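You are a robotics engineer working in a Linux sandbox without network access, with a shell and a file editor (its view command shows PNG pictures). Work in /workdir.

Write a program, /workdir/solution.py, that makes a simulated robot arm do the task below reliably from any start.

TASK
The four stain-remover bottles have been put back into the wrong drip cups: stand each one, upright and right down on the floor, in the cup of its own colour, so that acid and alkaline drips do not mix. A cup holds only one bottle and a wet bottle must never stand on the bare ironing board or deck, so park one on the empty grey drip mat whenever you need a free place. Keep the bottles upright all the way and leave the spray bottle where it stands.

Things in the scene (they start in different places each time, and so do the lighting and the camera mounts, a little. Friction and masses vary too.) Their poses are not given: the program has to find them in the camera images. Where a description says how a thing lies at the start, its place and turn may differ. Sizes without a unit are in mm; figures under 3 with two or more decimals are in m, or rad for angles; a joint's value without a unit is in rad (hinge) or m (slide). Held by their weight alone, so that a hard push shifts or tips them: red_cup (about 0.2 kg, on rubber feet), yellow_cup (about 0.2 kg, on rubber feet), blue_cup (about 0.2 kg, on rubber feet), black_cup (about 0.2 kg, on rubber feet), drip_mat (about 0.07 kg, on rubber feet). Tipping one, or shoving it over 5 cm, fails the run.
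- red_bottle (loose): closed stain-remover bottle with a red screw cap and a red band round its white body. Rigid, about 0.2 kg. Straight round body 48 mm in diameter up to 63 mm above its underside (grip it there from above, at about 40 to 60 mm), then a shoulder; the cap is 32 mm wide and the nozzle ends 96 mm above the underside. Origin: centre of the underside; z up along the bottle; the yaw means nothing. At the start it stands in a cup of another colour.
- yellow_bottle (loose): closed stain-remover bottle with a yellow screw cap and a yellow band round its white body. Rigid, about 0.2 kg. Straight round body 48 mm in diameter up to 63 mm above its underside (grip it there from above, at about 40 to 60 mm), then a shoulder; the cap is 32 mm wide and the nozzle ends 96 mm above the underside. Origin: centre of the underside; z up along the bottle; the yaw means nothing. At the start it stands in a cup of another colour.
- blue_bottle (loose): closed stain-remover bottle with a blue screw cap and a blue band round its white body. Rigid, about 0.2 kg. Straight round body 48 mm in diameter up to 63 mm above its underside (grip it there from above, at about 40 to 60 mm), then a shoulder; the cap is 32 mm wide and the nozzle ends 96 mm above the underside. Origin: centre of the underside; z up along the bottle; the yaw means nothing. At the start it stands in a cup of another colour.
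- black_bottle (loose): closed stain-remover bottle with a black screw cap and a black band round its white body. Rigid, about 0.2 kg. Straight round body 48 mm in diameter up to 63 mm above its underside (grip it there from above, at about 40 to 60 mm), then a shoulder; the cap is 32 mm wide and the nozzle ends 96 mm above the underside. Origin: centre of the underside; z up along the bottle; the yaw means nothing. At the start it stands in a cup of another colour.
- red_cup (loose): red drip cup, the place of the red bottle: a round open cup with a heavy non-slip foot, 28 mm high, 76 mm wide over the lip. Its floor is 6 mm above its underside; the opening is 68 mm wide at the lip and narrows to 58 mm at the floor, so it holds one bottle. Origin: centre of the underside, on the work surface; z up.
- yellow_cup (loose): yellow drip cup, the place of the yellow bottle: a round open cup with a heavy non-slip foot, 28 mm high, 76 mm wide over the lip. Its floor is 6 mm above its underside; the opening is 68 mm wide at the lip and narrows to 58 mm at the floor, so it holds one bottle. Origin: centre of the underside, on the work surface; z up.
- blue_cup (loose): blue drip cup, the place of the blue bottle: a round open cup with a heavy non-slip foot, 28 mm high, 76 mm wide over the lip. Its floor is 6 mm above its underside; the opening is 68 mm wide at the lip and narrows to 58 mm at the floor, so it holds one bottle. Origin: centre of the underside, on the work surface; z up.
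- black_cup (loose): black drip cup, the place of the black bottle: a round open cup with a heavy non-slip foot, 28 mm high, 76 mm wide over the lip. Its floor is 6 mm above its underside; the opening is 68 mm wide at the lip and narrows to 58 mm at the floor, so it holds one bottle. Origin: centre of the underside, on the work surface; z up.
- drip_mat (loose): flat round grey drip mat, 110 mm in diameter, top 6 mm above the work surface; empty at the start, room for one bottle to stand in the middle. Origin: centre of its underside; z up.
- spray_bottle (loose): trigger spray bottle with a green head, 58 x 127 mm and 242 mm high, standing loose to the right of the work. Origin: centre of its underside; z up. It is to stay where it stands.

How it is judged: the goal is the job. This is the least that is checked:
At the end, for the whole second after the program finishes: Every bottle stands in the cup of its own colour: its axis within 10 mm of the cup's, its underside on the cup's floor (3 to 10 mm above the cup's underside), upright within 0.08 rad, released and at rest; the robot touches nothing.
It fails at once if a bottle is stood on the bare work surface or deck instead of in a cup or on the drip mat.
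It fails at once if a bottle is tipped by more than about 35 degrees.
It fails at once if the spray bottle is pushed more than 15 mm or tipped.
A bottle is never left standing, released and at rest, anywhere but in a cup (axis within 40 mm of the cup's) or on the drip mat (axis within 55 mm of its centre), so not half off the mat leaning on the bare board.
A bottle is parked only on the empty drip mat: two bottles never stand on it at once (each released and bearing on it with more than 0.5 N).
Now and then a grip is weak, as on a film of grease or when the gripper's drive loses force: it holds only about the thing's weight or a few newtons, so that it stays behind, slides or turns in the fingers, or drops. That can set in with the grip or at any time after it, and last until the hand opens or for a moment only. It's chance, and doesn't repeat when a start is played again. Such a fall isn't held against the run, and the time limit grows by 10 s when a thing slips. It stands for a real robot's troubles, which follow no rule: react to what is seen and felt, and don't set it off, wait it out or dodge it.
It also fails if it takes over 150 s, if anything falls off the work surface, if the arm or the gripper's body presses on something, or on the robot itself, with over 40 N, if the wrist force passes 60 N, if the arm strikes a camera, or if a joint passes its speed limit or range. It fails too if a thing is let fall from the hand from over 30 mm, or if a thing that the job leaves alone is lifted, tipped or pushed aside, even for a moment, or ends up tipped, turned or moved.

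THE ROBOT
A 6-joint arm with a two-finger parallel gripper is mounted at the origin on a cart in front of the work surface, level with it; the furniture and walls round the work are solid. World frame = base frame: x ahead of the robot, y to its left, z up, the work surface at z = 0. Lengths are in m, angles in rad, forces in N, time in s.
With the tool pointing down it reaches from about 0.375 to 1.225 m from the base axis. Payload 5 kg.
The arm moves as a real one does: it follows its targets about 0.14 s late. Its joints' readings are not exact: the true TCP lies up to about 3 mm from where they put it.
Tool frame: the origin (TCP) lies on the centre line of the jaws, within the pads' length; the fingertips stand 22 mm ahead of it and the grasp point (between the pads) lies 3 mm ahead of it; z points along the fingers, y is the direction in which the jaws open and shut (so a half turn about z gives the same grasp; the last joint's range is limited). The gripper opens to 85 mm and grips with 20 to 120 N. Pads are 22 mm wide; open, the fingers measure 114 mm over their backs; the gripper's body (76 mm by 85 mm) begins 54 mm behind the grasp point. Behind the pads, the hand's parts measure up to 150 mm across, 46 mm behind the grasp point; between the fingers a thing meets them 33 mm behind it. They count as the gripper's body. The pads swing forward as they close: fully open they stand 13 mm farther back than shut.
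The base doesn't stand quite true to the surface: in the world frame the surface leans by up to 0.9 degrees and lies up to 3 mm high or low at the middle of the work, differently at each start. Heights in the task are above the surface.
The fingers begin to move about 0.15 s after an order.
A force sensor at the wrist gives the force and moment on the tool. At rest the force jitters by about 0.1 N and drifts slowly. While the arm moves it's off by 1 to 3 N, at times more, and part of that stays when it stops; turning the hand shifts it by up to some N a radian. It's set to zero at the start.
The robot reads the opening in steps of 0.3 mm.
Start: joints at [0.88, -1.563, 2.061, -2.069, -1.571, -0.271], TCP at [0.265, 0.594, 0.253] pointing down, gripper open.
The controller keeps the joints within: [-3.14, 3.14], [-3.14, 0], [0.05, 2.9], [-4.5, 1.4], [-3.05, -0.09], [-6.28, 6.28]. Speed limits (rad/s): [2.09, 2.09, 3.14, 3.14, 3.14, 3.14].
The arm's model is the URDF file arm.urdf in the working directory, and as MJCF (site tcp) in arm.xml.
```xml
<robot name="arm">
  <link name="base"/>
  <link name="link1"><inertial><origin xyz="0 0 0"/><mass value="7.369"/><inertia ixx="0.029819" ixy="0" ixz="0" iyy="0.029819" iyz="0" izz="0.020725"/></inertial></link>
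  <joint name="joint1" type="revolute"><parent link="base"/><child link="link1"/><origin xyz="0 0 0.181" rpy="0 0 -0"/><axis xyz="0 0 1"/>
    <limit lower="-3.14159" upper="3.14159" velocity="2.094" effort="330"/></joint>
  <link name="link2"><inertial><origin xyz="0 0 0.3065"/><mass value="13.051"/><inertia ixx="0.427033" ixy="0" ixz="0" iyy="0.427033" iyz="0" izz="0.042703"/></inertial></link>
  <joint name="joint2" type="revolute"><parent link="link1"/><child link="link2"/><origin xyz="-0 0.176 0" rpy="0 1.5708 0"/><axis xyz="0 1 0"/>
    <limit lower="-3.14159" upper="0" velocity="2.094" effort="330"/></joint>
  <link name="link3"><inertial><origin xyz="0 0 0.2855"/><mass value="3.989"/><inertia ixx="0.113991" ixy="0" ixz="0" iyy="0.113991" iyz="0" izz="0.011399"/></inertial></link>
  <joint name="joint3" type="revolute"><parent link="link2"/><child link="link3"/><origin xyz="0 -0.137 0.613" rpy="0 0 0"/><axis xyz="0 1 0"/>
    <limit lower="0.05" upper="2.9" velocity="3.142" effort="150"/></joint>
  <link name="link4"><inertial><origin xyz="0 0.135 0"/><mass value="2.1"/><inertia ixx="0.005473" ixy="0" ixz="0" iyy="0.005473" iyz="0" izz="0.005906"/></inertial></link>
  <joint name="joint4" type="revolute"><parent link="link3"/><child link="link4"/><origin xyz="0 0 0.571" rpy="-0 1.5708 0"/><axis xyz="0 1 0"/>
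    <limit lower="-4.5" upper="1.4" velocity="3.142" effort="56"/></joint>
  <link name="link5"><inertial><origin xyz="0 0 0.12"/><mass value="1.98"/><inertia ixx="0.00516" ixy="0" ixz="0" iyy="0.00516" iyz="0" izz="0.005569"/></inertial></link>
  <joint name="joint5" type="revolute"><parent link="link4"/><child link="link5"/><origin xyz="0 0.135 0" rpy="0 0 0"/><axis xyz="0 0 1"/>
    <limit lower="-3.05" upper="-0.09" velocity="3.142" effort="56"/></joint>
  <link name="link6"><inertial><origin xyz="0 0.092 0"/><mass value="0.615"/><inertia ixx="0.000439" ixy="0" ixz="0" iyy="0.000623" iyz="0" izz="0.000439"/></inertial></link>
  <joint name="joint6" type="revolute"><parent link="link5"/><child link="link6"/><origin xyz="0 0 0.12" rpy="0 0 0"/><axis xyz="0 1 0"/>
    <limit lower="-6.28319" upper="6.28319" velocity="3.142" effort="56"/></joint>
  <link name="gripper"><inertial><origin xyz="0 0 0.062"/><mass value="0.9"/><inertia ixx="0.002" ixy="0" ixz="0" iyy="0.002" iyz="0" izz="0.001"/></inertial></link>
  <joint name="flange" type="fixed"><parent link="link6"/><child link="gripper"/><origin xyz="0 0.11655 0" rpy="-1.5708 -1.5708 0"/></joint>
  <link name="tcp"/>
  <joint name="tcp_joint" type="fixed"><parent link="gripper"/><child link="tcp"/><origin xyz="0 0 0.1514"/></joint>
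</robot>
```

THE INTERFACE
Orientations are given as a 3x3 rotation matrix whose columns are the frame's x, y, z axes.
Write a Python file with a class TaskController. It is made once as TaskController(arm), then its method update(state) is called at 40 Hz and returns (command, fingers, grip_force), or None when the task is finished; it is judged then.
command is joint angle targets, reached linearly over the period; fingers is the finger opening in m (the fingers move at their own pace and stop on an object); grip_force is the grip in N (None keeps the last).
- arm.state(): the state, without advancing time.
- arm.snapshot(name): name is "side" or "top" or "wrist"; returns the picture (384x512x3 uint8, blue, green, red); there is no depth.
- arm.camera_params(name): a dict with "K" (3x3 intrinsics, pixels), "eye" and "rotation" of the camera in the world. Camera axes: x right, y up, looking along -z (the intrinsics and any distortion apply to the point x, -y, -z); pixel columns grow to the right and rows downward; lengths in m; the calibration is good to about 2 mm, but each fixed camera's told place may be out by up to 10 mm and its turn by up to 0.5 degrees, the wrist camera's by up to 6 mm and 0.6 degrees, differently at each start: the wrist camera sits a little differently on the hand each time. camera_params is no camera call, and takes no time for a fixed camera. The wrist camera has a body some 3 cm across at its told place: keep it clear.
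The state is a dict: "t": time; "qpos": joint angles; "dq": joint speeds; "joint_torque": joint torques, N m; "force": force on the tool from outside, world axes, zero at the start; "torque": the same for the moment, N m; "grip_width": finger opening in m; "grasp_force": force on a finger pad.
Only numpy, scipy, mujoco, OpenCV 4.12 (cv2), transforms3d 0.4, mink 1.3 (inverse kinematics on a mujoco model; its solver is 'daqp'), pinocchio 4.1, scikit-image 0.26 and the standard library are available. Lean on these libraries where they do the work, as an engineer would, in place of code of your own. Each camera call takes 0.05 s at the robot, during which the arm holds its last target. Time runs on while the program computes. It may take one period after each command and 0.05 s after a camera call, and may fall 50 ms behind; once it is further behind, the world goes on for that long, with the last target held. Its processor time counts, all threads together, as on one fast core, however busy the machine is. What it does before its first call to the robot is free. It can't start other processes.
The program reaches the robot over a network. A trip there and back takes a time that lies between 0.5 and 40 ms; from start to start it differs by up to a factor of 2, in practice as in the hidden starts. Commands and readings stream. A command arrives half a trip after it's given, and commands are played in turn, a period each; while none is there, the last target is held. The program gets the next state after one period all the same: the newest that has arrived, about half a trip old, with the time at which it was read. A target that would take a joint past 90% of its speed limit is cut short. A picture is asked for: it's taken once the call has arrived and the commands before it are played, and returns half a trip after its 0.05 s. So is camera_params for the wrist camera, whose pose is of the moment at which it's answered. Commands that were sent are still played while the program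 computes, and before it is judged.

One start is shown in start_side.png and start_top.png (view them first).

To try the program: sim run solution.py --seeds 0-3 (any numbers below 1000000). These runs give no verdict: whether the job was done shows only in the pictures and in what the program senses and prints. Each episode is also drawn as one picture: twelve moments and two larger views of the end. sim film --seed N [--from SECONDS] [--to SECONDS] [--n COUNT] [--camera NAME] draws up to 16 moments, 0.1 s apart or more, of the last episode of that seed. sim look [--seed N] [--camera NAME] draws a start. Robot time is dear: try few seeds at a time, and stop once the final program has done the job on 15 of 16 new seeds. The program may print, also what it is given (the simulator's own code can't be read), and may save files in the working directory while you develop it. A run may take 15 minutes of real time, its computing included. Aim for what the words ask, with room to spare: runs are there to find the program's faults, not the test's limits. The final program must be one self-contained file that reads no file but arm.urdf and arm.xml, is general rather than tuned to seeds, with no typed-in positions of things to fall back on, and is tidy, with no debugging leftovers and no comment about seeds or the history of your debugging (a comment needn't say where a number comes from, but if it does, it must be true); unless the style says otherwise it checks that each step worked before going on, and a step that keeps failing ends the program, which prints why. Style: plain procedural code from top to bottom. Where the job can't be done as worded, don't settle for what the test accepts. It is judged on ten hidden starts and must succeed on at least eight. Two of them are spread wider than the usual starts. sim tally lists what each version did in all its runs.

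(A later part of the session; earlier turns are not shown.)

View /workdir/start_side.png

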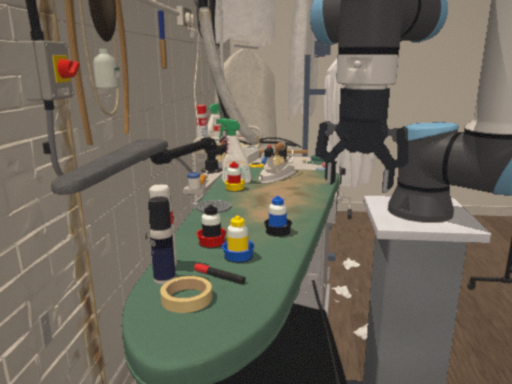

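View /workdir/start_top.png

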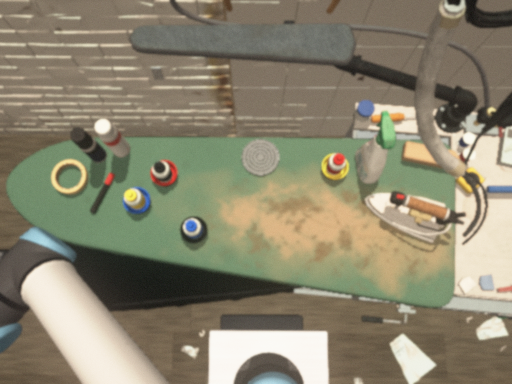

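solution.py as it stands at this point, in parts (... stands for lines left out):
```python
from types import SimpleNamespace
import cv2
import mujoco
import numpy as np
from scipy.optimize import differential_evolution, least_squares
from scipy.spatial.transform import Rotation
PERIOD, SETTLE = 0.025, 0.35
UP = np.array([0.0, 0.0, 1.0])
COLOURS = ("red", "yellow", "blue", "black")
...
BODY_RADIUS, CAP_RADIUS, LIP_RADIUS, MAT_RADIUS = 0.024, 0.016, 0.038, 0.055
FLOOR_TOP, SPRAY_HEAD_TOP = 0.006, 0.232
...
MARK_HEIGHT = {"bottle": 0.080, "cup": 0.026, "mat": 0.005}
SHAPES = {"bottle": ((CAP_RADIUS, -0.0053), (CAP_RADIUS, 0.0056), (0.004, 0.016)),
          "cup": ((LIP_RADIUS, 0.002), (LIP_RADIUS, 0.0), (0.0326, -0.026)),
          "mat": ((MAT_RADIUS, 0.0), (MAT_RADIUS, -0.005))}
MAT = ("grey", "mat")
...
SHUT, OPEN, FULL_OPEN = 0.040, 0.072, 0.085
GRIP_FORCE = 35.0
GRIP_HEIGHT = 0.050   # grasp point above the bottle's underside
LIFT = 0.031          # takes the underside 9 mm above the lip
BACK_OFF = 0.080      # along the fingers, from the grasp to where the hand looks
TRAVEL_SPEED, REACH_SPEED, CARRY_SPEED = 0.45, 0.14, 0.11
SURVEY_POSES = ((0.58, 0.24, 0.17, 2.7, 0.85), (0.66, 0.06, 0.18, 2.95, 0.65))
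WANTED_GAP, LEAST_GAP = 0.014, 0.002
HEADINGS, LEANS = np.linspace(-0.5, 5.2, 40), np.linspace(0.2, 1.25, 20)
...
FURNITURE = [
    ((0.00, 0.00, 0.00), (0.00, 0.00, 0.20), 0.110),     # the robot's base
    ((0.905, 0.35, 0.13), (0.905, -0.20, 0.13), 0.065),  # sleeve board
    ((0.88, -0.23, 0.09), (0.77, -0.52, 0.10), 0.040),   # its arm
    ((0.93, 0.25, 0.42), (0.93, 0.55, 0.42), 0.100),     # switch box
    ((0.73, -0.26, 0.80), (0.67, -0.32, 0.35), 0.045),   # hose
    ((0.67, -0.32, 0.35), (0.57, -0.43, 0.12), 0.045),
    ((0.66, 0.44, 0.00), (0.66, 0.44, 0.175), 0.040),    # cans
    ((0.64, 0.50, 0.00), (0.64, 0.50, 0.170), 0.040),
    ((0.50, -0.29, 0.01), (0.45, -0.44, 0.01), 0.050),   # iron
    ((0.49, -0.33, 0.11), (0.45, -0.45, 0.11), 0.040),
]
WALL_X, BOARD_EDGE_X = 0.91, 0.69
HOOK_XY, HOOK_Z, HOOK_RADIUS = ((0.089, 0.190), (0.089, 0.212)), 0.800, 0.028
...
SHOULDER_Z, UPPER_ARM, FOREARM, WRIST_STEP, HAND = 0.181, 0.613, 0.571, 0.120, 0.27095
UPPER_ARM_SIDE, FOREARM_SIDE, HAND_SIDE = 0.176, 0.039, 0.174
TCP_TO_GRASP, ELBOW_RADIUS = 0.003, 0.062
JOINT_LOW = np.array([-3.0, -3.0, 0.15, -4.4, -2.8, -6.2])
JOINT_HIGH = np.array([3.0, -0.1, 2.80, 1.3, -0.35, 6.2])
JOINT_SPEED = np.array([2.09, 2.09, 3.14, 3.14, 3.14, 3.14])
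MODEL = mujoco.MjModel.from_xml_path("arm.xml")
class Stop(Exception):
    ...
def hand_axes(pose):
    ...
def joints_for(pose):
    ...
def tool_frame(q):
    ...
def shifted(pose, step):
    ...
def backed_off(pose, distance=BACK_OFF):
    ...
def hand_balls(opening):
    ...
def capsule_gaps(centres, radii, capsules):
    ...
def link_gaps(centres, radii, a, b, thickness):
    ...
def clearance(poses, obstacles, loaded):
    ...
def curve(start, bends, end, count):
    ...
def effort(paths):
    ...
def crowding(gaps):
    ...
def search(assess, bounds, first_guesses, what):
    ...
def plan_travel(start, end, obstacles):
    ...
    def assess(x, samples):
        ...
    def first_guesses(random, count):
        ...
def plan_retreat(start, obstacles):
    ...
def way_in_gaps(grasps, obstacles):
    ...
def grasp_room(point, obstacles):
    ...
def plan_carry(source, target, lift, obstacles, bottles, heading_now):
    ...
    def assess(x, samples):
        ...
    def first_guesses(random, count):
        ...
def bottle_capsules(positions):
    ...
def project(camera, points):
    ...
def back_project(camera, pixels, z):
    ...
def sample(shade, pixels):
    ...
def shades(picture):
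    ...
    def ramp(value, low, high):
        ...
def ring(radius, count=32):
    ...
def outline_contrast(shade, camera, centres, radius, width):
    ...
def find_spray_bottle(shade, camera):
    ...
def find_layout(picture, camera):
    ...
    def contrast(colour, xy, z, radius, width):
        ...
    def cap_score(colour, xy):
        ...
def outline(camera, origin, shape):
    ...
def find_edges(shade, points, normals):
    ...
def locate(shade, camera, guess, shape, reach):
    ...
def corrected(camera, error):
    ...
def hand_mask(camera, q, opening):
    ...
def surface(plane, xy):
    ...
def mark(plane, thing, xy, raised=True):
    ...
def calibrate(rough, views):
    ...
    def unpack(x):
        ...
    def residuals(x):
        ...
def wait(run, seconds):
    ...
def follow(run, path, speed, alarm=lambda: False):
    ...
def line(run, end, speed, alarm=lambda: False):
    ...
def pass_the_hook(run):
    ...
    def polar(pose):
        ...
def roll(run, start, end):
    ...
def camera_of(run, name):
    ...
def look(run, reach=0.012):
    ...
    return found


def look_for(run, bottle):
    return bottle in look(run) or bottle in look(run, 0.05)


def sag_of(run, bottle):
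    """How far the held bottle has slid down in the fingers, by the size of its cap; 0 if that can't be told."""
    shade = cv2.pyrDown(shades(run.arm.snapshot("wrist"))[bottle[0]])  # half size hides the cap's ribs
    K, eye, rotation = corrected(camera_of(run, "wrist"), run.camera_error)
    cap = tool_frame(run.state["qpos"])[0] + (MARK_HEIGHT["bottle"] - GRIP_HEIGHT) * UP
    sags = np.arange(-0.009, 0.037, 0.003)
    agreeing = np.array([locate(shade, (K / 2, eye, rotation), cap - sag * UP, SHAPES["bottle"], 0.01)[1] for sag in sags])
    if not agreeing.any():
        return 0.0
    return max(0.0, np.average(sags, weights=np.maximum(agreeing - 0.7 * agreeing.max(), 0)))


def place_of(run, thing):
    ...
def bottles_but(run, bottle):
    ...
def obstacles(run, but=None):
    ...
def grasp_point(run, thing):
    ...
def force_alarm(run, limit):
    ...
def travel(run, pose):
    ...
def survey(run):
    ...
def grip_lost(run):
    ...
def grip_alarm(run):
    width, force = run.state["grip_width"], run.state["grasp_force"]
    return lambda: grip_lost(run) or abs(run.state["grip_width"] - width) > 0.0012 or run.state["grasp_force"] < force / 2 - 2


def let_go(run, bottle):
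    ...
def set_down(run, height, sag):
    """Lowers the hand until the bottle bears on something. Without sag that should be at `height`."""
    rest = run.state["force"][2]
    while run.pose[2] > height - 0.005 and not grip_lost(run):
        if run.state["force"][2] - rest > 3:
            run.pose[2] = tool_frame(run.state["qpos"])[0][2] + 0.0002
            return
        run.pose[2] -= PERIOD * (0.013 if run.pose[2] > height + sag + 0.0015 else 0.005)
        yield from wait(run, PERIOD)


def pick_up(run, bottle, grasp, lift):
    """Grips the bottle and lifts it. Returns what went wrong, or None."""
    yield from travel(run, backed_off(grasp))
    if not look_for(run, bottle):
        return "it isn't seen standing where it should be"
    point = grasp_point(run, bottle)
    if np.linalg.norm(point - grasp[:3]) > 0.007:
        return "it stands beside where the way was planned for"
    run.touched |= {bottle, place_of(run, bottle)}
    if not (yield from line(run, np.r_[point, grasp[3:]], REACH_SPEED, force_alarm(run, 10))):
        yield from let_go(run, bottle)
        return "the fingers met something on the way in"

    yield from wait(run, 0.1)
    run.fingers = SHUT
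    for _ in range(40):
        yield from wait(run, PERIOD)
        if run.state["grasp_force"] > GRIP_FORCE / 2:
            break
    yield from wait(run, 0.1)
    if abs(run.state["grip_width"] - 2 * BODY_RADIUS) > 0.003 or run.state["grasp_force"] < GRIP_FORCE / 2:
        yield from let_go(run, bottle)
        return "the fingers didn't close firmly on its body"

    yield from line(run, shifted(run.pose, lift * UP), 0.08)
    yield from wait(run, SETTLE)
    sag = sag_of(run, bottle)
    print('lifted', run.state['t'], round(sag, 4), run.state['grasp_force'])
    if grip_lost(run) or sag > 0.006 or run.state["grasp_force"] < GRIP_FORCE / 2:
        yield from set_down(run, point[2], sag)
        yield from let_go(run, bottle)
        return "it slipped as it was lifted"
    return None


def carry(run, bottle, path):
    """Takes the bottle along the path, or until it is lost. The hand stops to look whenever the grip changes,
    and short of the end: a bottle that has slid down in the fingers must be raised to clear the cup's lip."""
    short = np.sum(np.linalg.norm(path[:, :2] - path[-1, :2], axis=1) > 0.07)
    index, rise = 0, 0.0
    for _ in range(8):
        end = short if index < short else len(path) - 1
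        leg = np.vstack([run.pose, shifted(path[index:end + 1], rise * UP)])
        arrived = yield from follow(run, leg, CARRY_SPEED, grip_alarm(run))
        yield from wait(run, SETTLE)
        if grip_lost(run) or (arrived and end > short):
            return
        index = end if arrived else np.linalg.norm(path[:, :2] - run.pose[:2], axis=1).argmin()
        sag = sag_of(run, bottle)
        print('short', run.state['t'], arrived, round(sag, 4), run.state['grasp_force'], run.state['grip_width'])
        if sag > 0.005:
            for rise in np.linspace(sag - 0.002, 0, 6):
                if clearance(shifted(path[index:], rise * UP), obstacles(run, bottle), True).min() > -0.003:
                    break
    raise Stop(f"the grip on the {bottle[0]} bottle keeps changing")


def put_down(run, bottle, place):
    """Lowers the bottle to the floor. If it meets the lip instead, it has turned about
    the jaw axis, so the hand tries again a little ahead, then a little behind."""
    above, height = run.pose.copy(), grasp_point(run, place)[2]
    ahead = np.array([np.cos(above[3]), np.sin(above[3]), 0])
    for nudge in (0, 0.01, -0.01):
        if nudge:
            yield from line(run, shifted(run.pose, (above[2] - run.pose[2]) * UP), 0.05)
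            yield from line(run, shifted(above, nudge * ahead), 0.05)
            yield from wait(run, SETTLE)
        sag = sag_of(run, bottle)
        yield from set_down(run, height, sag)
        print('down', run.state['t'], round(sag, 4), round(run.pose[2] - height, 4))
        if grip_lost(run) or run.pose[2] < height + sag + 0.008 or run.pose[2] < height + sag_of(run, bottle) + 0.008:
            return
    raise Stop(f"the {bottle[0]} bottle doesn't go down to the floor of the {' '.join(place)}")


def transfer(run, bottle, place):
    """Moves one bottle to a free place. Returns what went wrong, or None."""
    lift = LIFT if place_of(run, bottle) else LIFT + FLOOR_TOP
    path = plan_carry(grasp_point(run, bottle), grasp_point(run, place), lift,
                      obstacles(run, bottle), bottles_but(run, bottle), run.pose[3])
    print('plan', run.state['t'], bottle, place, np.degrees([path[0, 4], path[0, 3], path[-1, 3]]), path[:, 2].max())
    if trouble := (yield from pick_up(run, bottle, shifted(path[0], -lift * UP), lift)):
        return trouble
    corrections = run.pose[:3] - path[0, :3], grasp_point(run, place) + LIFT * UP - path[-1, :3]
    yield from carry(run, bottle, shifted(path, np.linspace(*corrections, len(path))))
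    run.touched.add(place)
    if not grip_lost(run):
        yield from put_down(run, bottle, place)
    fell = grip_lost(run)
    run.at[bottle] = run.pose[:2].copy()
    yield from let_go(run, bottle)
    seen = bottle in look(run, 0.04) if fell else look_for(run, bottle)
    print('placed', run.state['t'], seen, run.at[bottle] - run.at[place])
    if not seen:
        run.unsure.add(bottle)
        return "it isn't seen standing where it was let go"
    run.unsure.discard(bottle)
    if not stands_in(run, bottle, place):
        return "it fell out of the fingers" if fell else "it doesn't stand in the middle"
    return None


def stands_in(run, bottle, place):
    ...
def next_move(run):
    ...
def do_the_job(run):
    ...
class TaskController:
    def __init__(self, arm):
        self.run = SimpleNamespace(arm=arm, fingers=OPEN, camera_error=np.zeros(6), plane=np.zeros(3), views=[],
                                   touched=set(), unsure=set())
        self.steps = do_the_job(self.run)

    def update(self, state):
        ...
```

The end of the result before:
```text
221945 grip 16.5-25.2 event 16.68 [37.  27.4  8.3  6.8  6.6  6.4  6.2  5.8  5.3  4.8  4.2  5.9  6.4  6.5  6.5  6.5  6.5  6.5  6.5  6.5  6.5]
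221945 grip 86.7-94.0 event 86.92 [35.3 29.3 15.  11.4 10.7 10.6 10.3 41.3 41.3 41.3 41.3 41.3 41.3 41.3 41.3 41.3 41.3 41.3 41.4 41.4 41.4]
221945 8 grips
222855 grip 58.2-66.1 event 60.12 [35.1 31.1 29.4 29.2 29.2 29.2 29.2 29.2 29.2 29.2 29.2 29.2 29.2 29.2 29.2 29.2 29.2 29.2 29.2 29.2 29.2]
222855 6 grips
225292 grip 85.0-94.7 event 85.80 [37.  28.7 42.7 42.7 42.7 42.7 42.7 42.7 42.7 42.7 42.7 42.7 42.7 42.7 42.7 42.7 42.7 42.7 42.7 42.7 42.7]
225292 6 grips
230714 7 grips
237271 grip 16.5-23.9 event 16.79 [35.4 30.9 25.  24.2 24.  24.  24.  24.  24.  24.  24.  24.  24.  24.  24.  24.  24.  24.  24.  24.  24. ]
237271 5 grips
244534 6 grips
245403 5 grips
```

```bash
cd /workdir; python - <<'E'
s=open('part_task.py').read()
a=s.index("def look("); b=s.index("def sag_of")
s=s[:a]+'''def look(run, reach, near=None):
    """Updates the places of the things that the wrist camera sees, and returns those things. Untouched things
    also serve to calibrate the camera; the others are measured only round the point `near`."""
    shade, told = shades(run.arm.snapshot("wrist")), camera_of(run, "wrist")
    camera, found = corrected(told, run.camera_error), {}
    hidden = hand_mask(camera, run.state["qpos"], run.state["grip_width"])
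    for layer in shade.values():
        layer[hidden] = np.nan
    for thing, xy in run.at.items():
        if thing not in run.touched or np.linalg.norm(xy - near) < 0.08:
            guess = mark(run.plane, thing, xy, place_of(run, thing) is not None)
            point, _ = locate(shade[thing[0]], camera, guess, SHAPES[thing[1]], reach)
            if point is not None:
                found[thing] = point
    run.at.update({thing: point[:2] for thing, point in found.items()})
    untouched = {thing: project(camera, point) for thing, point in found.items() if thing not in run.touched}
    if untouched:
        run.views.append((told, untouched))
        run.camera_error, run.plane, places = calibrate(run.rough, run.views)
        run.at.update({thing: xy for thing, xy in places.items() if thing not in run.touched})
    return found


def look_for(run, bottle, reach=0.012):
    """True if the bottle is seen standing, searching more widely if need be."""
    seen = any(bottle in look(run, within, run.at[bottle]) for within in (reach, 0.05))
    run.unseen = run.unseen - {bottle} if seen else run.unseen | {bottle}
    return seen


'''+s[b:]
s=s.replace("np.arange(-0.009, 0.037, 0.003)","np.arange(-0.009, 0.046, 0.003)").replace("        look(run)\n","        look(run, 0.012)\n")
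s=s.replace("run.unsure","run.unseen").replace("unsure=set()","unseen=set()")
s=s.replace('''    return lambda: grip_lost(run) or abs(run.state["grip_width"] - width) > 0.0012 or run.state["grasp_force"] < force / 2 - 2
''','''    return lambda: grip_lost(run) or abs(run.state["grip_width"] - width) > 0.0012 or abs(run.state["grasp_force"] - force) > 3


def grip_weak(run):
    return run.state["grasp_force"] < 0.9 * GRIP_FORCE
''')
s=s.replace("while run.pose[2] > height - 0.005 and","while run.pose[2] > height + sag - 0.009 and")
s=s.replace('''    if grip_lost(run) or sag > 0.006 or run.state["grasp_force"] < GRIP_FORCE / 2:''','''    if grip_lost(run) or grip_weak(run) or sag > 0.007:''').replace('"it slipped as it was lifted"','"the grip gave way as it was lifted"')
a=s.index("def carry("); b=s.index("def put_down")
s=s[:a]+'''def carry(run, bottle, path):
    """Takes the bottle along the path, or until it is lost. The hand stops to look whenever the grip changes,
    every few centimetres while it is weak, and short of the end: a bottle that has slid down in the fingers
    must be raised to clear the cup's lip."""
    short = np.sum(np.linalg.norm(path[:, :2] - path[-1, :2], axis=1) > 0.07)
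    index, rise, last = 0, 0.0, len(path) - 1
    for _ in range(40):
        end = short if index < short else last
        if grip_weak(run):
            end = min(end, index + np.sum(np.linalg.norm(path[index:, :2] - path[index, :2], axis=1) < 0.022))
        leg = np.vstack([run.pose, shifted(path[index:end + 1], rise * UP)])
        arrived = yield from follow(run, leg, CARRY_SPEED, grip_alarm(run))
        yield from wait(run, SETTLE)
        if grip_lost(run) or (arrived and end == last):
            return
        index = end if arrived else np.linalg.norm(path[:, :2] - run.pose[:2], axis=1).argmin()
        sag = sag_of(run, bottle)
        print('short', run.state['t'], arrived, round(sag, 4), run.state['grasp_force'], run.state['grip_width'])
        if grip_weak(run) and run.pose[2] - GRIP_HEIGHT - sag < surface(run.plane, run.pose[:2]) + FLOOR_TOP + 0.003:
            run.fingers = OPEN  # it has slid all the way down, and going on would drag it over
            return
        if sag > 0.005:
            for rise in np.linspace(sag - 0.002, 0, 6):
                if clearance(shifted(path[index:], rise * UP), obstacles(run, bottle), True).min() > -0.003:
                    break
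    raise Stop(f"the grip on the {bottle[0]} bottle keeps changing")


'''+s[b:]
a=s.index("    seen = bottle in look(run, 0.04)"); b=s.index("    if not stands_in(run, bottle, place):")
s=s[:a]+'''    if not look_for(run, bottle, 0.04 if fell else 0.012):
        return "it isn't seen standing where it was let go"
    print('placed', run.state['t'], run.at[bottle] - run.at[place])
'''+s[b:]
open('part_task.py','w').write(s)
s=open('part_plan.py').read()
s='''"""Stands four stain-remover bottles in the drip cups of their own colours.

A hook hangs from the ceiling where the elbow would be with the hand pointing straight down. So the
arm first swings round it, and from then on the hand leans about its jaw axis, far enough to keep the
elbow in front of the hook. The bottles are gripped, carried and put down upright all the same.

The top camera gives the rough layout and the wrist camera the exact one. Each bottle goes to its
own cup when that is free, and otherwise to the mat; it is carried low, round the other bottles.
"""
'''+s
open('part_plan.py','w').write(s)
E
cat > build.sh <<'E'
cat part_plan.py part_see.py part_wrist.py part_move.py part_task.py > full.py; cat full.py part_log.py > dev.py; grep -v "^ *print('" full.py > solution.py
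E
sh build.sh; cat solution.py
```

```text
"""Stands four stain-remover bottles in the drip cups of their own colours.

A hook hangs from the ceiling where the elbow would be with the hand pointing straight down. So the
arm first swings round it, and from then on the hand leans about its jaw axis, far enough to keep the
elbow in front of the hook. The bottles are gripped, carried and put down upright all the same.

The top camera gives the rough layout and the wrist camera the exact one. Each bottle goes to its
own cup when that is free, and otherwise to the mat; it is carried low, round the other bottles.
"""
from types import SimpleNamespace

import cv2
import mujoco
import numpy as np
from scipy.optimize import differential_evolution, least_squares
from scipy.spatial.transform import Rotation

PERIOD, SETTLE = 0.025, 0.35
UP = np.array([0.0, 0.0, 1.0])
COLOURS = ("red", "yellow", "blue", "black")

# Sizes of the things, in m.
BODY_RADIUS, CAP_RADIUS, LIP_RADIUS, MAT_RADIUS = 0.024, 0.016, 0.038, 0.055
FLOOR_TOP, SPRAY_HEAD_TOP = 0.006, 0.232
# What the cameras look for: a mark at some height above the underside, and circles (radius, z) round it.
MARK_HEIGHT = {"bottle": 0.080, "cup": 0.026, "mat": 0.005}
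SHAPES = {"bottle": ((CAP_RADIUS, -0.0053), (CAP_RADIUS, 0.0056), (0.004, 0.016)),
          "cup": ((LIP_RADIUS, 0.002), (LIP_RADIUS, 0.0), (0.0326, -0.026)),
          "mat": ((MAT_RADIUS, 0.0), (MAT_RADIUS, -0.005))}
MAT = ("grey", "mat")

# Handling.
SHUT, OPEN, FULL_OPEN = 0.040, 0.072, 0.085
GRIP_FORCE = 35.0
GRIP_HEIGHT = 0.050   # grasp point above the bottle's underside
LIFT = 0.031          # takes the underside 9 mm above the lip
BACK_OFF = 0.080      # along the fingers, from the grasp to where the hand looks
TRAVEL_SPEED, REACH_SPEED, CARRY_SPEED = 0.45, 0.14, 0.11
SURVEY_POSES = ((0.58, 0.24, 0.17, 2.7, 0.85), (0.66, 0.06, 0.18, 2.95, 0.65))
WANTED_GAP, LEAST_GAP = 0.014, 0.002
HEADINGS, LEANS = np.linspace(-0.5, 5.2, 40), np.linspace(0.2, 1.25, 20)

# The room's fixed furniture as keep-out capsules (end, end, radius), surveyed with the cameras.
FURNITURE = [
    ((0.00, 0.00, 0.00), (0.00, 0.00, 0.20), 0.110),     # the robot's base
    ((0.905, 0.35, 0.13), (0.905, -0.20, 0.13), 0.065),  # sleeve board
    ((0.88, -0.23, 0.09), (0.77, -0.52, 0.10), 0.040),   # its arm
    ((0.93, 0.25, 0.42), (0.93, 0.55, 0.42), 0.100),     # switch box
    ((0.73, -0.26, 0.80), (0.67, -0.32, 0.35), 0.045),   # hose
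    ((0.67, -0.32, 0.35), (0.57, -0.43, 0.12), 0.045),
    ((0.66, 0.44, 0.00), (0.66, 0.44, 0.175), 0.040),    # cans
    ((0.64, 0.50, 0.00), (0.64, 0.50, 0.170), 0.040),
    ((0.50, -0.29, 0.01), (0.45, -0.44, 0.01), 0.050),   # iron
    ((0.49, -0.33, 0.11), (0.45, -0.45, 0.11), 0.040),
]
WALL_X, BOARD_EDGE_X = 0.91, 0.69
HOOK_XY, HOOK_Z, HOOK_RADIUS = ((0.089, 0.190), (0.089, 0.212)), 0.800, 0.028

# The arm's lengths, as in arm.xml; the last runs from the wrist centre to the grasp point.
SHOULDER_Z, UPPER_ARM, FOREARM, WRIST_STEP, HAND = 0.181, 0.613, 0.571, 0.120, 0.27095
UPPER_ARM_SIDE, FOREARM_SIDE, HAND_SIDE = 0.176, 0.039, 0.174
TCP_TO_GRASP, ELBOW_RADIUS = 0.003, 0.062
JOINT_LOW = np.array([-3.0, -3.0, 0.15, -4.4, -2.8, -6.2])
JOINT_HIGH = np.array([3.0, -0.1, 2.80, 1.3, -0.35, 6.2])
JOINT_SPEED = np.array([2.09, 2.09, 3.14, 3.14, 3.14, 3.14])
MODEL = mujoco.MjModel.from_xml_path("arm.xml")


class Stop(Exception):
    """A step kept failing; the text says why."""


# ---------------------------------------------------------------- kinematics
# A pose is (x, y, z, heading, lean): the grasp point, the compass direction that the fingers
# point in, and their angle from straight down. The jaw axis is always level and the wrist
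# camera is on the upper side. These functions take whole arrays of poses.

def hand_axes(pose):
    """The tool frame's x, y and z axes."""
    ch, sh, cl, sl = np.cos(pose[..., 3]), np.sin(pose[..., 3]), np.cos(pose[..., 4]), np.sin(pose[..., 4])
    return (np.stack([cl * ch, cl * sh, sl], -1), np.stack([sh, -ch, 0 * ch], -1),
            np.stack([sl * ch, sl * sh, -cl], -1))


def joints_for(pose):
    """Elbow-up joint angles, in closed form because the planner asks for many thousands at once."""
    x, _, z = hand_axes(pose)
    wrist = pose[..., :3] - HAND * z
    reach = np.maximum(np.hypot(wrist[..., 0], wrist[..., 1]), HAND_SIDE + 1e-3)
    q1 = np.arctan2(wrist[..., 1], wrist[..., 0]) - np.arcsin(HAND_SIDE / reach)
    c, s = np.cos(q1), np.sin(q1)
    pitch = np.arctan2(z[..., 0] * c + z[..., 1] * s, -z[..., 2])
    out = np.sqrt(reach ** 2 - HAND_SIDE ** 2) - WRIST_STEP * np.cos(pitch)
    up = wrist[..., 2] - WRIST_STEP * np.sin(pitch) - SHOULDER_Z
    q3 = np.arccos(np.clip((out ** 2 + up ** 2 - UPPER_ARM ** 2 - FOREARM ** 2) / (2 * UPPER_ARM * FOREARM), -1, 1))
    q2 = -np.arctan2(up, out) - np.arctan2(FOREARM * np.sin(q3), UPPER_ARM + FOREARM * np.cos(q3))
    q5 = -np.arccos(z[..., 1] * c - z[..., 0] * s)
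    axis5 = np.stack([np.cos(pitch) * c, np.cos(pitch) * s, np.sin(pitch)], -1)
    q6 = np.arctan2((x * np.cross(z, axis5)).sum(-1), (x * axis5).sum(-1))
    q6 += 2 * np.pi * np.round((q1 - pose[..., 3] - q6) / (2 * np.pi))
    return np.stack([q1, q2, q3, -np.pi / 2 - pitch - q2 - q3, q5, q6], -1)


def tool_frame(q):
    """The grasp point and the tool's rotation at joint angles q."""
    data = mujoco.MjData(MODEL)
    data.qpos[:] = q
    mujoco.mj_kinematics(MODEL, data)
    rotation = data.site_xmat[0].reshape(3, 3).copy()
    return data.site_xpos[0] + TCP_TO_GRASP * rotation[:, 2], rotation


def shifted(pose, step):
    moved = np.array(pose, float)
    moved[..., :3] += step
    return moved


def backed_off(pose, distance=BACK_OFF):
    return shifted(pose, -distance * hand_axes(pose)[2])


# ---------------------------------------------------------------- planning

def hand_balls(opening):
    """Balls (x, y, z, radius) in the tool frame that cover the hand, from the grasp point."""
    pad, back = opening / 2 + 0.007, 0.013 * (opening / FULL_OPEN) ** 2
    balls = [(0, 0, -z, r) for z, r in ((0.095, 0.043), (0.135, 0.044), (0.175, 0.048), (0.225, 0.050), (0.280, 0.050))]
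    balls.append((0.074, -0.024, -0.124, 0.028))  # the camera
    for side in (-1, 1):
        balls += [(0, side * pad, 0.010 - back, 0.013), (0, side * pad, -0.010 - back, 0.015),
                  (0, side * (pad + 0.008), -0.030 - back, 0.019), (0, side * 0.055, -0.068, 0.020),
                  (0.019, side * 0.024, -0.070, 0.020), (-0.019, side * 0.024, -0.070, 0.020)]
    return np.array(balls)


def capsule_gaps(centres, radii, capsules):
    """For each pose, the least gap between its balls (pose, ball, xyz) and the capsules."""
    a, b, thickness = (np.array(column, np.float32) for column in zip(*capsules))
    length = np.linalg.norm(b - a, axis=1)
    along = (b - a) / length[:, None]
    points = centres.reshape(-1, 3).astype(np.float32).T
    t = along @ points - (along * a).sum(1)[:, None]
    inside = np.clip(t, 0, length[:, None])
    square = (points ** 2).sum(0) - 2 * a @ points + (a ** 2).sum(1)[:, None] - inside * (2 * t - inside)
    gaps = (np.sqrt(np.abs(square)) - thickness[:, None]).min(0)
    return (gaps.reshape(centres.shape[:2]) - radii).min(1)


def link_gaps(centres, radii, a, b, thickness):
    """For each pose, the least gap between its balls and its own link from a to b."""
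    offset, link = centres - a[:, None], (b - a)[:, None]
    t = np.clip((offset * link).sum(-1) / (link ** 2).sum(-1), 0, 1)
    return (np.linalg.norm(offset - t[..., None] * link, axis=-1) - radii).min(1) - thickness


def clearance(poses, obstacles, loaded):
    """Least gap of the robot to everything, itself included; negative also near joint limits."""
    pose = poses.reshape(-1, 5)
    q = joints_for(pose)
    balls = hand_balls(2 * BODY_RADIUS if loaded else OPEN)
    axes = np.stack(hand_axes(pose), 1)
    hand = pose[:, None, :3] + balls[:, :3] @ axes

    c, s = np.cos(q[:, 0]), np.sin(q[:, 0])
    out, side = np.stack([c, s, 0 * c], -1), np.stack([-s, c, 0 * c], -1)
    elbow = SHOULDER_Z * UP + UPPER_ARM * (np.cos(q[:, 1:2]) * out - np.sin(q[:, 1:2]) * UP)
    slope = q[:, 1:2] + q[:, 2:3]
    forearm = FOREARM * (np.cos(slope) * out - np.sin(slope) * UP)
    wrist1, wrist2 = elbow + forearm + FOREARM_SIDE * side, elbow + forearm + HAND_SIDE * side
    wrist3 = pose[:, :3] - HAND * axes[:, 2]
    arm = np.stack([wrist1 - 0.24 * forearm, wrist1 - 0.12 * forearm, wrist1 - 0.01 * side, (wrist1 + wrist2) / 2,
                    wrist2 + 0.1 * (wrist2 - wrist3), (wrist2 + wrist3) / 2], 1)
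    centres, radii = np.concatenate([hand, arm], 1), np.r_[balls[:, 3], np.full(6, 0.054)]

    gaps = [capsule_gaps(centres, radii, obstacles), (centres[..., 2] - radii).min(1) - 0.015,
            WALL_X - (centres[..., 0] + radii).max(1), 0.2 * np.minimum(q - JOINT_LOW, JOINT_HIGH - q).min(1) + WANTED_GAP,
            link_gaps(arm[:, 3:], 0.054, SHOULDER_Z * UP + UPPER_ARM_SIDE * side, elbow + UPPER_ARM_SIDE * side, 0.085),
            link_gaps(hand[:, :6], balls[:6, 3], wrist1 - forearm, wrist1, 0.052)]
    for x, y in HOOK_XY:
        ahead = (elbow * out).sum(1) - (x * c + y * s)
        below = np.maximum(HOOK_Z - elbow[:, 2], 0)
        gaps.append(np.where(ahead > 0, np.hypot(ahead, below), ahead) - ELBOW_RADIUS - HOOK_RADIUS)
    if loaded:
        bottle = pose[:, None, :3] + np.outer([0.016 - GRIP_HEIGHT, 0.0], UP)
        gaps += [capsule_gaps(bottle, 0.029, obstacles), BOARD_EDGE_X - pose[:, 0]]
    return np.min(gaps, 0).reshape(poses.shape[:-1])


def curve(start, bends, end, count):
    """Cubic Bezier paths (..., count, 5); bends (..., 2, 5) pull them off the straight line."""
    u = np.linspace(0, 1, count)[:, None]
    return ((1 - u) * start[..., None, :] + u * end[..., None, :]
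            + 3 * u * (1 - u) * ((1 - u) * bends[..., :1, :] + u * bends[..., 1:, :]))


def effort(paths):
    """Roughly the length of the paths, counting the hand's turns too."""
    return np.linalg.norm(np.diff(paths, axis=-2) * (1, 1, 1, 0.12, 0.2), axis=-1).sum(-1)


def crowding(gaps):
    short = np.maximum(WANTED_GAP - gaps, 0)
    return 40 * short.max(-1) + 40 * short.mean(-1) + 2.0 * (gaps.min(-1) < LEAST_GAP)


def search(assess, bounds, first_guesses, what):
    """Minimises assess(candidates, samples) -> (costs, gaps, paths); returns a path with room."""
    low, high = np.array(bounds).T
    best_gap, best_path = -np.inf, None
    for attempt, (population, rounds) in enumerate(((80, 30), (140, 50), (200, 70))):
        random = np.random.default_rng(attempt)
        guesses = np.clip(first_guesses(random, population), low, high)
        found = differential_evolution(lambda x: assess(x.T, 20)[0], bounds, init=guesses, maxiter=rounds, tol=0.02,
                                       recombination=0.9, polish=False, vectorized=True, updating="deferred", seed=random)
        _, gaps, paths = assess(found.x[None], 120)
        if gaps.min() > best_gap:
            best_gap, best_path = gaps.min(), paths[0]
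        if best_gap > (WANTED_GAP / 2 if attempt == 0 else LEAST_GAP):
            return best_path
    raise Stop(f"no way with enough room was found {what}")


def plan_travel(start, end, obstacles):
    """A path for the empty hand."""
    def assess(x, samples):
        paths = curve(start, x.reshape(-1, 2, 5), end, samples)
        allowance = tight_ends @ np.linspace((1, 0), (0, 1), samples).T ** 4
        gaps = clearance(paths, obstacles, False) + allowance
        return effort(paths) + crowding(gaps), gaps, paths

    def first_guesses(random, count):
        return random.uniform(*np.array(bounds).T, (count, 10)) * random.uniform(0, 1, (count, 1))

    tight_ends = np.maximum(WANTED_GAP - clearance(np.array([start, end]), obstacles, False), 0)
    _, gaps, paths = assess(np.zeros((1, 10)), 120)
    if gaps.min() > 0.9 * WANTED_GAP:
        return paths[0]
    bounds = [(-0.2, 0.25), (-0.2, 0.2), (-0.05, 0.25), (-1.2, 1.2), (-0.4, 0.7)] * 2
    return search(assess, bounds, first_guesses, "for the empty hand")


def plan_retreat(start, obstacles):
    """Where the open hand backs out to: along the fingers if there is room, else flatter, shorter or turning."""
    flatter, lean, heading, shorter = np.reshape(np.meshgrid(
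        (0, 0.3, 0.6), (0, 0.1, 0.2, 0.35), (0, -0.25, 0.25, -0.5, 0.5), (0, 0.2, 0.4)), (4, -1))
    slope = np.minimum(start[4] + flatter, 1.5)
    way = np.c_[-np.sin(slope) * np.cos(start[3]), -np.sin(slope) * np.sin(start[3]), np.cos(slope)]
    ends = start + np.c_[BACK_OFF * (1 - shorter[:, None]) * way, heading, lean]
    gaps = clearance(np.linspace(start, ends, 5)[1:], obstacles, False).min(0)
    best = np.argmin(flatter + lean + np.abs(heading) + 3 * shorter + 200 * np.maximum(WANTED_GAP / 2 - gaps, 0))
    if gaps[best] < -0.005:
        raise Stop("there is no room to back the hand out")
    return ends[best]


def way_in_gaps(grasps, obstacles):
    """Room for the open hand between each grasp and its backed-off pose."""
    return clearance(np.stack([backed_off(grasps, share * BACK_OFF) for share in (0, 0.5, 1)]), obstacles, False).min(0)


def grasp_room(point, obstacles):
    """Room to come in, grip and lift at a grasp point, for each of LEANS and HEADINGS."""
    lean, heading = np.meshgrid(LEANS, HEADINGS, indexing="ij")
    grasps = np.concatenate([np.broadcast_to(point, lean.shape + (3,)), heading[..., None], lean[..., None]], -1)
    return np.minimum(way_in_gaps(grasps, obstacles), clearance(shifted(grasps, LIFT * UP), obstacles, True))


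def plan_carry(source, target, lift, obstacles, bottles, heading_now):
    """A low path from `lift` above one grasp point to LIFT above another. It also settles the lean, which
    the grasp fixes for the whole way, and the headings at which the hand comes in and backs out."""
    def assess(x, samples):
        ends = np.stack([np.c_[np.tile(source, (len(x), 1)), x[:, 1], x[:, 0]],
                         np.c_[np.tile(target, (len(x), 1)), x[:, 2], x[:, 0]]], 1)
        bends = np.concatenate([x[:, 3:].reshape(-1, 2, 4), np.zeros((len(x), 2, 1))], -1)
        paths = curve(shifted(ends[:, 0], lift * UP), bends, shifted(ends[:, 1], LIFT * UP), samples)
        gaps = np.concatenate([clearance(paths, obstacles, True), way_in_gaps(ends, obstacles)], 1)
        apart = np.linalg.norm(paths[:, :, None, :2] - bottles, axis=-1).min(-1)
        costs = (effort(paths) + crowding(gaps) + 0.6 * x[:, 0] ** 2 + 0.05 * np.abs(x[:, 1] - heading_now)
                 + 5 * bends[:, :, 2].mean(1) + 30 * np.maximum(0.08 - apart, 0).mean(1))
        return costs, gaps, paths

    def first_guesses(random, count):
        liking = [np.exp(np.minimum(room, WANTED_GAP) / 0.003) + 1e-30 for room in rooms]
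        by_lean = liking[0].max(1) * liking[1].max(1)
        rows = random.choice(len(LEANS), count, p=by_lean / by_lean.sum())
        headings = [[random.choice(HEADINGS, p=end[row] / end[row].sum()) for end in liking] for row in rows]
< truncated lines 288-506 >
... axis=1) / speed)
    clock = np.r_[0, np.cumsum(steps + 1e-9)]
    cruise = max(int(np.ceil(clock[-1] / PERIOD)), 6)
    progress = np.cumsum(np.convolve(np.ones(cruise), np.hanning(min(cruise + 8, 22))[1:-1]))
    poses = np.column_stack([np.interp(progress * clock[-1] / progress[-1], clock, column) for column in path.T])
    for index, pose in enumerate(poses):
        if alarm():
            for earlier in poses[:index][::-1][:8]:
                run.pose = earlier
                yield from wait(run, PERIOD)
            return False
        run.pose = pose
        yield from wait(run, PERIOD)
    return True


def line(run, end, speed, alarm=lambda: False):
    return (yield from follow(run, np.linspace(run.pose, end, 30), speed, alarm))


def pass_the_hook(run):
    """Swings left until the elbow is beside the ceiling hook, reaches out, and swings back with
    the elbow in front of the hook, where it then stays."""
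    def polar(pose):
        return np.r_[np.hypot(*pose[:2]), np.arctan2(pose[1], pose[0]), pose[2:]]

    for corner in ((0.65, 1.82, 0.25, 3.2, 0), (0.86, 1.76, 0.22, 4.6, 0.6), (0.85, 0.92, 0.24, 3.9, 0.7)):
        radius, bearing, *rest = np.linspace(polar(run.pose), corner, 40).T
        yield from follow(run, np.column_stack([radius * np.cos(bearing), radius * np.sin(bearing), *rest]), 0.7)


def roll(run, start, end):
    """Turns the last joint alone, measured from the present pose, and waits for the arm."""
    shares = (1 - np.cos(np.linspace(0, np.pi, round(abs(end - start) / 1.3 / PERIOD)))) / 2
    for share in np.r_[shares, np.ones(round(SETTLE / PERIOD))]:
        yield joints_for(run.pose) + (0, 0, 0, 0, 0, start + share * (end - start)), run.fingers, GRIP_FORCE


# ---------------------------------------------------------------- looking
# A thing is (colour, kind); run.at holds where each one stands.

def camera_of(run, name):
    told = run.arm.camera_params(name)
    return told["K"], told["eye"], told["rotation"]


def look(run, reach, near=None):
    """Updates the places of the things that the wrist camera sees, and returns those things. Untouched things
    also serve to calibrate the camera; the others are measured only round the point `near`."""
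    shade, told = shades(run.arm.snapshot("wrist")), camera_of(run, "wrist")
    camera, found = corrected(told, run.camera_error), {}
    hidden = hand_mask(camera, run.state["qpos"], run.state["grip_width"])
    for layer in shade.values():
        layer[hidden] = np.nan
    for thing, xy in run.at.items():
        if thing not in run.touched or np.linalg.norm(xy - near) < 0.08:
            guess = mark(run.plane, thing, xy, place_of(run, thing) is not None)
            point, _ = locate(shade[thing[0]], camera, guess, SHAPES[thing[1]], reach)
            if point is not None:
                found[thing] = point
    run.at.update({thing: point[:2] for thing, point in found.items()})
    untouched = {thing: project(camera, point) for thing, point in found.items() if thing not in run.touched}
    if untouched:
        run.views.append((told, untouched))
        run.camera_error, run.plane, places = calibrate(run.rough, run.views)
        run.at.update({thing: xy for thing, xy in places.items() if thing not in run.touched})
    return found


def look_for(run, bottle, reach=0.012):
    """True if the bottle is seen standing, searching more widely if need be."""
    seen = any(bottle in look(run, within, run.at[bottle]) for within in (reach, 0.05))
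    run.unseen = run.unseen - {bottle} if seen else run.unseen | {bottle}
    return seen


def sag_of(run, bottle):
    """How far the held bottle has slid down in the fingers, by the size of its cap; 0 if that can't be told."""
    shade = cv2.pyrDown(shades(run.arm.snapshot("wrist"))[bottle[0]])  # half size hides the cap's ribs
    K, eye, rotation = corrected(camera_of(run, "wrist"), run.camera_error)
    cap = tool_frame(run.state["qpos"])[0] + (MARK_HEIGHT["bottle"] - GRIP_HEIGHT) * UP
    sags = np.arange(-0.009, 0.046, 0.003)
    agreeing = np.array([locate(shade, (K / 2, eye, rotation), cap - sag * UP, SHAPES["bottle"], 0.01)[1] for sag in sags])
    if not agreeing.any():
        return 0.0
    return max(0.0, np.average(sags, weights=np.maximum(agreeing - 0.7 * agreeing.max(), 0)))


def place_of(run, thing):
    """The cup or the mat that a thing stands at, or None for the bare board."""
    for place, xy in run.at.items():
        if place[1] != "bottle" and np.linalg.norm(xy - run.at[thing]) < (0.045 if place == MAT else 0.03):
            return place
    return None


# ---------------------------------------------------------------- the job

def bottles_but(run, bottle):
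    return np.array([xy for thing, xy in run.at.items() if thing[1] == "bottle" and thing != bottle])


def obstacles(run, but=None):
    return FURNITURE + run.spray + bottle_capsules(bottles_but(run, but))


def grasp_point(run, thing):
    """Where the hand grips a bottle, or holds one that stands in a cup or on the mat."""
    base = FLOOR_TOP if place_of(run, thing) else 0.0
    return np.r_[run.at[thing], surface(run.plane, run.at[thing]) + base + GRIP_HEIGHT]


def force_alarm(run, limit):
    rest = run.state["force"].copy()
    return lambda: np.linalg.norm(run.state["force"] - rest) > limit


def travel(run, pose):
    path = plan_travel(run.pose, np.array(pose), obstacles(run))
    yield from wait(run, PERIOD)
    if not (yield from follow(run, path, TRAVEL_SPEED, force_alarm(run, 20))):
        raise Stop("the empty hand ran into something")
    yield from wait(run, SETTLE)


def survey(run):
    """Finds everything roughly from above, then exactly with the wrist camera, which is calibrated on the way."""
    for _ in range(3):
        run.rough, run.spray = find_layout(run.arm.snapshot("top"), camera_of(run, "top"))
        if len(run.rough) == 9 and run.spray:
            break
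    else:
        raise Stop("the top camera doesn't show four bottles in four cups, the mat and the spray bottle")
    run.at = dict(run.rough)
    yield from pass_the_hook(run)
    for pose in SURVEY_POSES:
        yield from travel(run, pose)
        look(run, 0.028)
    for start, end in ((0, -1.0), (-1.0, 1.0)):
        yield from roll(run, start, end)
        look(run, 0.012)
    yield from roll(run, 1.0, 0)
    if len(run.views) < 2:
        raise Stop("the wrist camera doesn't find the cups where the top camera shows them")


def grip_lost(run):
    """True once the fingers have closed past the bottle's body. They then open at once, so as not to drag it over."""
    if run.state["grip_width"] < SHUT + 0.002:
        run.fingers = OPEN
    return run.fingers == OPEN


def grip_alarm(run):
    width, force = run.state["grip_width"], run.state["grasp_force"]
    return lambda: grip_lost(run) or abs(run.state["grip_width"] - width) > 0.0012 or abs(run.state["grasp_force"] - force) > 3


def grip_weak(run):
    return run.state["grasp_force"] < 0.9 * GRIP_FORCE


def let_go(run, bottle):
    """Opens the fingers and backs out."""
    run.fingers = OPEN
    for _ in range(60):
        yield from wait(run, PERIOD)
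        if run.state["grip_width"] > OPEN - 0.008:
            break
    else:
        raise Stop("the fingers don't open")
    yield from line(run, plan_retreat(run.pose, obstacles(run, bottle)), REACH_SPEED)
    yield from wait(run, SETTLE)


def set_down(run, height, sag):
    """Lowers the hand until the bottle bears on something. Without sag that should be at `height`."""
    rest = run.state["force"][2]
    while run.pose[2] > height + sag - 0.009 and not grip_lost(run):
        if run.state["force"][2] - rest > 3:
            run.pose[2] = tool_frame(run.state["qpos"])[0][2] + 0.0002
            return
        run.pose[2] -= PERIOD * (0.013 if run.pose[2] > height + sag + 0.0015 else 0.005)
        yield from wait(run, PERIOD)


def pick_up(run, bottle, grasp, lift):
    """Grips the bottle and lifts it. Returns what went wrong, or None."""
    yield from travel(run, backed_off(grasp))
    if not look_for(run, bottle):
        return "it isn't seen standing where it should be"
    point = grasp_point(run, bottle)
    if np.linalg.norm(point - grasp[:3]) > 0.007:
        return "it stands beside where the way was planned for"
    run.touched |= {bottle, place_of(run, bottle)}
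    if not (yield from line(run, np.r_[point, grasp[3:]], REACH_SPEED, force_alarm(run, 10))):
        yield from let_go(run, bottle)
        return "the fingers met something on the way in"

    yield from wait(run, 0.1)
    run.fingers = SHUT
    for _ in range(40):
        yield from wait(run, PERIOD)
        if run.state["grasp_force"] > GRIP_FORCE / 2:
            break
    yield from wait(run, 0.1)
    if abs(run.state["grip_width"] - 2 * BODY_RADIUS) > 0.003 or run.state["grasp_force"] < GRIP_FORCE / 2:
        yield from let_go(run, bottle)
        return "the fingers didn't close firmly on its body"

    yield from line(run, shifted(run.pose, lift * UP), 0.08)
    yield from wait(run, SETTLE)
    sag = sag_of(run, bottle)
    if grip_lost(run) or grip_weak(run) or sag > 0.007:
        yield from set_down(run, point[2], sag)
        yield from let_go(run, bottle)
        return "the grip gave way as it was lifted"
    return None


def carry(run, bottle, path):
    """Takes the bottle along the path, or until it is lost. The hand stops to look whenever the grip changes,
    every few centimetres while it is weak, and short of the end: a bottle that has slid down in the fingers
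    must be raised to clear the cup's lip."""
    short = np.sum(np.linalg.norm(path[:, :2] - path[-1, :2], axis=1) > 0.07)
    index, rise, last = 0, 0.0, len(path) - 1
    for _ in range(40):
        end = short if index < short else last
        if grip_weak(run):
            end = min(end, index + np.sum(np.linalg.norm(path[index:, :2] - path[index, :2], axis=1) < 0.022))
        leg = np.vstack([run.pose, shifted(path[index:end + 1], rise * UP)])
        arrived = yield from follow(run, leg, CARRY_SPEED, grip_alarm(run))
        yield from wait(run, SETTLE)
        if grip_lost(run) or (arrived and end == last):
            return
        index = end if arrived else np.linalg.norm(path[:, :2] - run.pose[:2], axis=1).argmin()
        sag = sag_of(run, bottle)
        if grip_weak(run) and run.pose[2] - GRIP_HEIGHT - sag < surface(run.plane, run.pose[:2]) + FLOOR_TOP + 0.003:
            run.fingers = OPEN  # it has slid all the way down, and going on would drag it over
            return
        if sag > 0.005:
            for rise in np.linspace(sag - 0.002, 0, 6):
                if clearance(shifted(path[index:], rise * UP), obstacles(run, bottle), True).min() > -0.003:
                    break
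    raise Stop(f"the grip on the {bottle[0]} bottle keeps changing")


def put_down(run, bottle, place):
    """Lowers the bottle to the floor. If it meets the lip instead, it has turned about
    the jaw axis, so the hand tries again a little ahead, then a little behind."""
    above, height = run.pose.copy(), grasp_point(run, place)[2]
    ahead = np.array([np.cos(above[3]), np.sin(above[3]), 0])
    for nudge in (0, 0.01, -0.01):
        if nudge:
            yield from line(run, shifted(run.pose, (above[2] - run.pose[2]) * UP), 0.05)
            yield from line(run, shifted(above, nudge * ahead), 0.05)
            yield from wait(run, SETTLE)
        sag = sag_of(run, bottle)
        yield from set_down(run, height, sag)
        if grip_lost(run) or run.pose[2] < height + sag + 0.008 or run.pose[2] < height + sag_of(run, bottle) + 0.008:
            return
    raise Stop(f"the {bottle[0]} bottle doesn't go down to the floor of the {' '.join(place)}")


def transfer(run, bottle, place):
    """Moves one bottle to a free place. Returns what went wrong, or None."""
    lift = LIFT if place_of(run, bottle) else LIFT + FLOOR_TOP
    path = plan_carry(grasp_point(run, bottle), grasp_point(run, place), lift,
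                      obstacles(run, bottle), bottles_but(run, bottle), run.pose[3])
    if trouble := (yield from pick_up(run, bottle, shifted(path[0], -lift * UP), lift)):
        return trouble
    corrections = run.pose[:3] - path[0, :3], grasp_point(run, place) + LIFT * UP - path[-1, :3]
    yield from carry(run, bottle, shifted(path, np.linspace(*corrections, len(path))))
    run.touched.add(place)
    if not grip_lost(run):
        yield from put_down(run, bottle, place)
    fell = grip_lost(run)
    run.at[bottle] = run.pose[:2].copy()
    yield from let_go(run, bottle)
    if not look_for(run, bottle, 0.04 if fell else 0.012):
        return "it isn't seen standing where it was let go"
    if not stands_in(run, bottle, place):
        return "it fell out of the fingers" if fell else "it doesn't stand in the middle"
    return None


def stands_in(run, bottle, place):
    off_centre = np.linalg.norm(run.at[bottle] - run.at[place])
    return bottle not in run.unseen and off_centre < (0.025 if place == MAT else 0.007)


def next_move(run):
    """The next (bottle, place), or None when every bottle stands in its own cup."""
    where = {(colour, "bottle"): place_of(run, (colour, "bottle")) for colour in COLOURS}
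    wrong = [bottle for bottle in where if not stands_in(run, bottle, (bottle[0], "cup"))]
    # A bottle that has fallen on the bare board comes before all else.
    wrong = [bottle for bottle in wrong if where[bottle] is None] or wrong
    if not wrong:
        return None
    for bottle in wrong:
        if (bottle[0], "cup") not in [place for other, place in where.items() if other != bottle]:
            return bottle, (bottle[0], "cup")
    free = next(place for place in [MAT] + [(colour, "cup") for colour in COLOURS] if place not in where.values())
    return min(wrong, key=lambda bottle: np.linalg.norm(run.at[bottle] - run.at[free])), free


def do_the_job(run):
    point, rotation = tool_frame(run.state["qpos"])
    run.pose = np.r_[point, np.arctan2(rotation[1, 0], rotation[0, 0]), 0.0]
    yield from survey(run)
    failures = 0
    while move := next_move(run):
        trouble = yield from transfer(run, *move)
        failures = failures + 1 if trouble else 0
        print(f"{run.state['t']:5.1f} s  {' '.join(move[0])} to the {' '.join(move[1])}: {trouble or 'done'}")
        if failures == 4:
            raise Stop(f"four tries in a row failed, the last because {trouble}")
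    print("Every bottle stands in the cup of its own colour.")


class TaskController:
    def __init__(self, arm):
        self.run = SimpleNamespace(arm=arm, fingers=OPEN, camera_error=np.zeros(6), plane=np.zeros(3), views=[],
                                   touched=set(), unseen=set())
        self.steps = do_the_job(self.run)

    def update(self, state):
        self.run.state = state
        try:
            return next(self.steps, None)
        except Stop as why:
            print(f"Stopped: {why}.")
            return None
```

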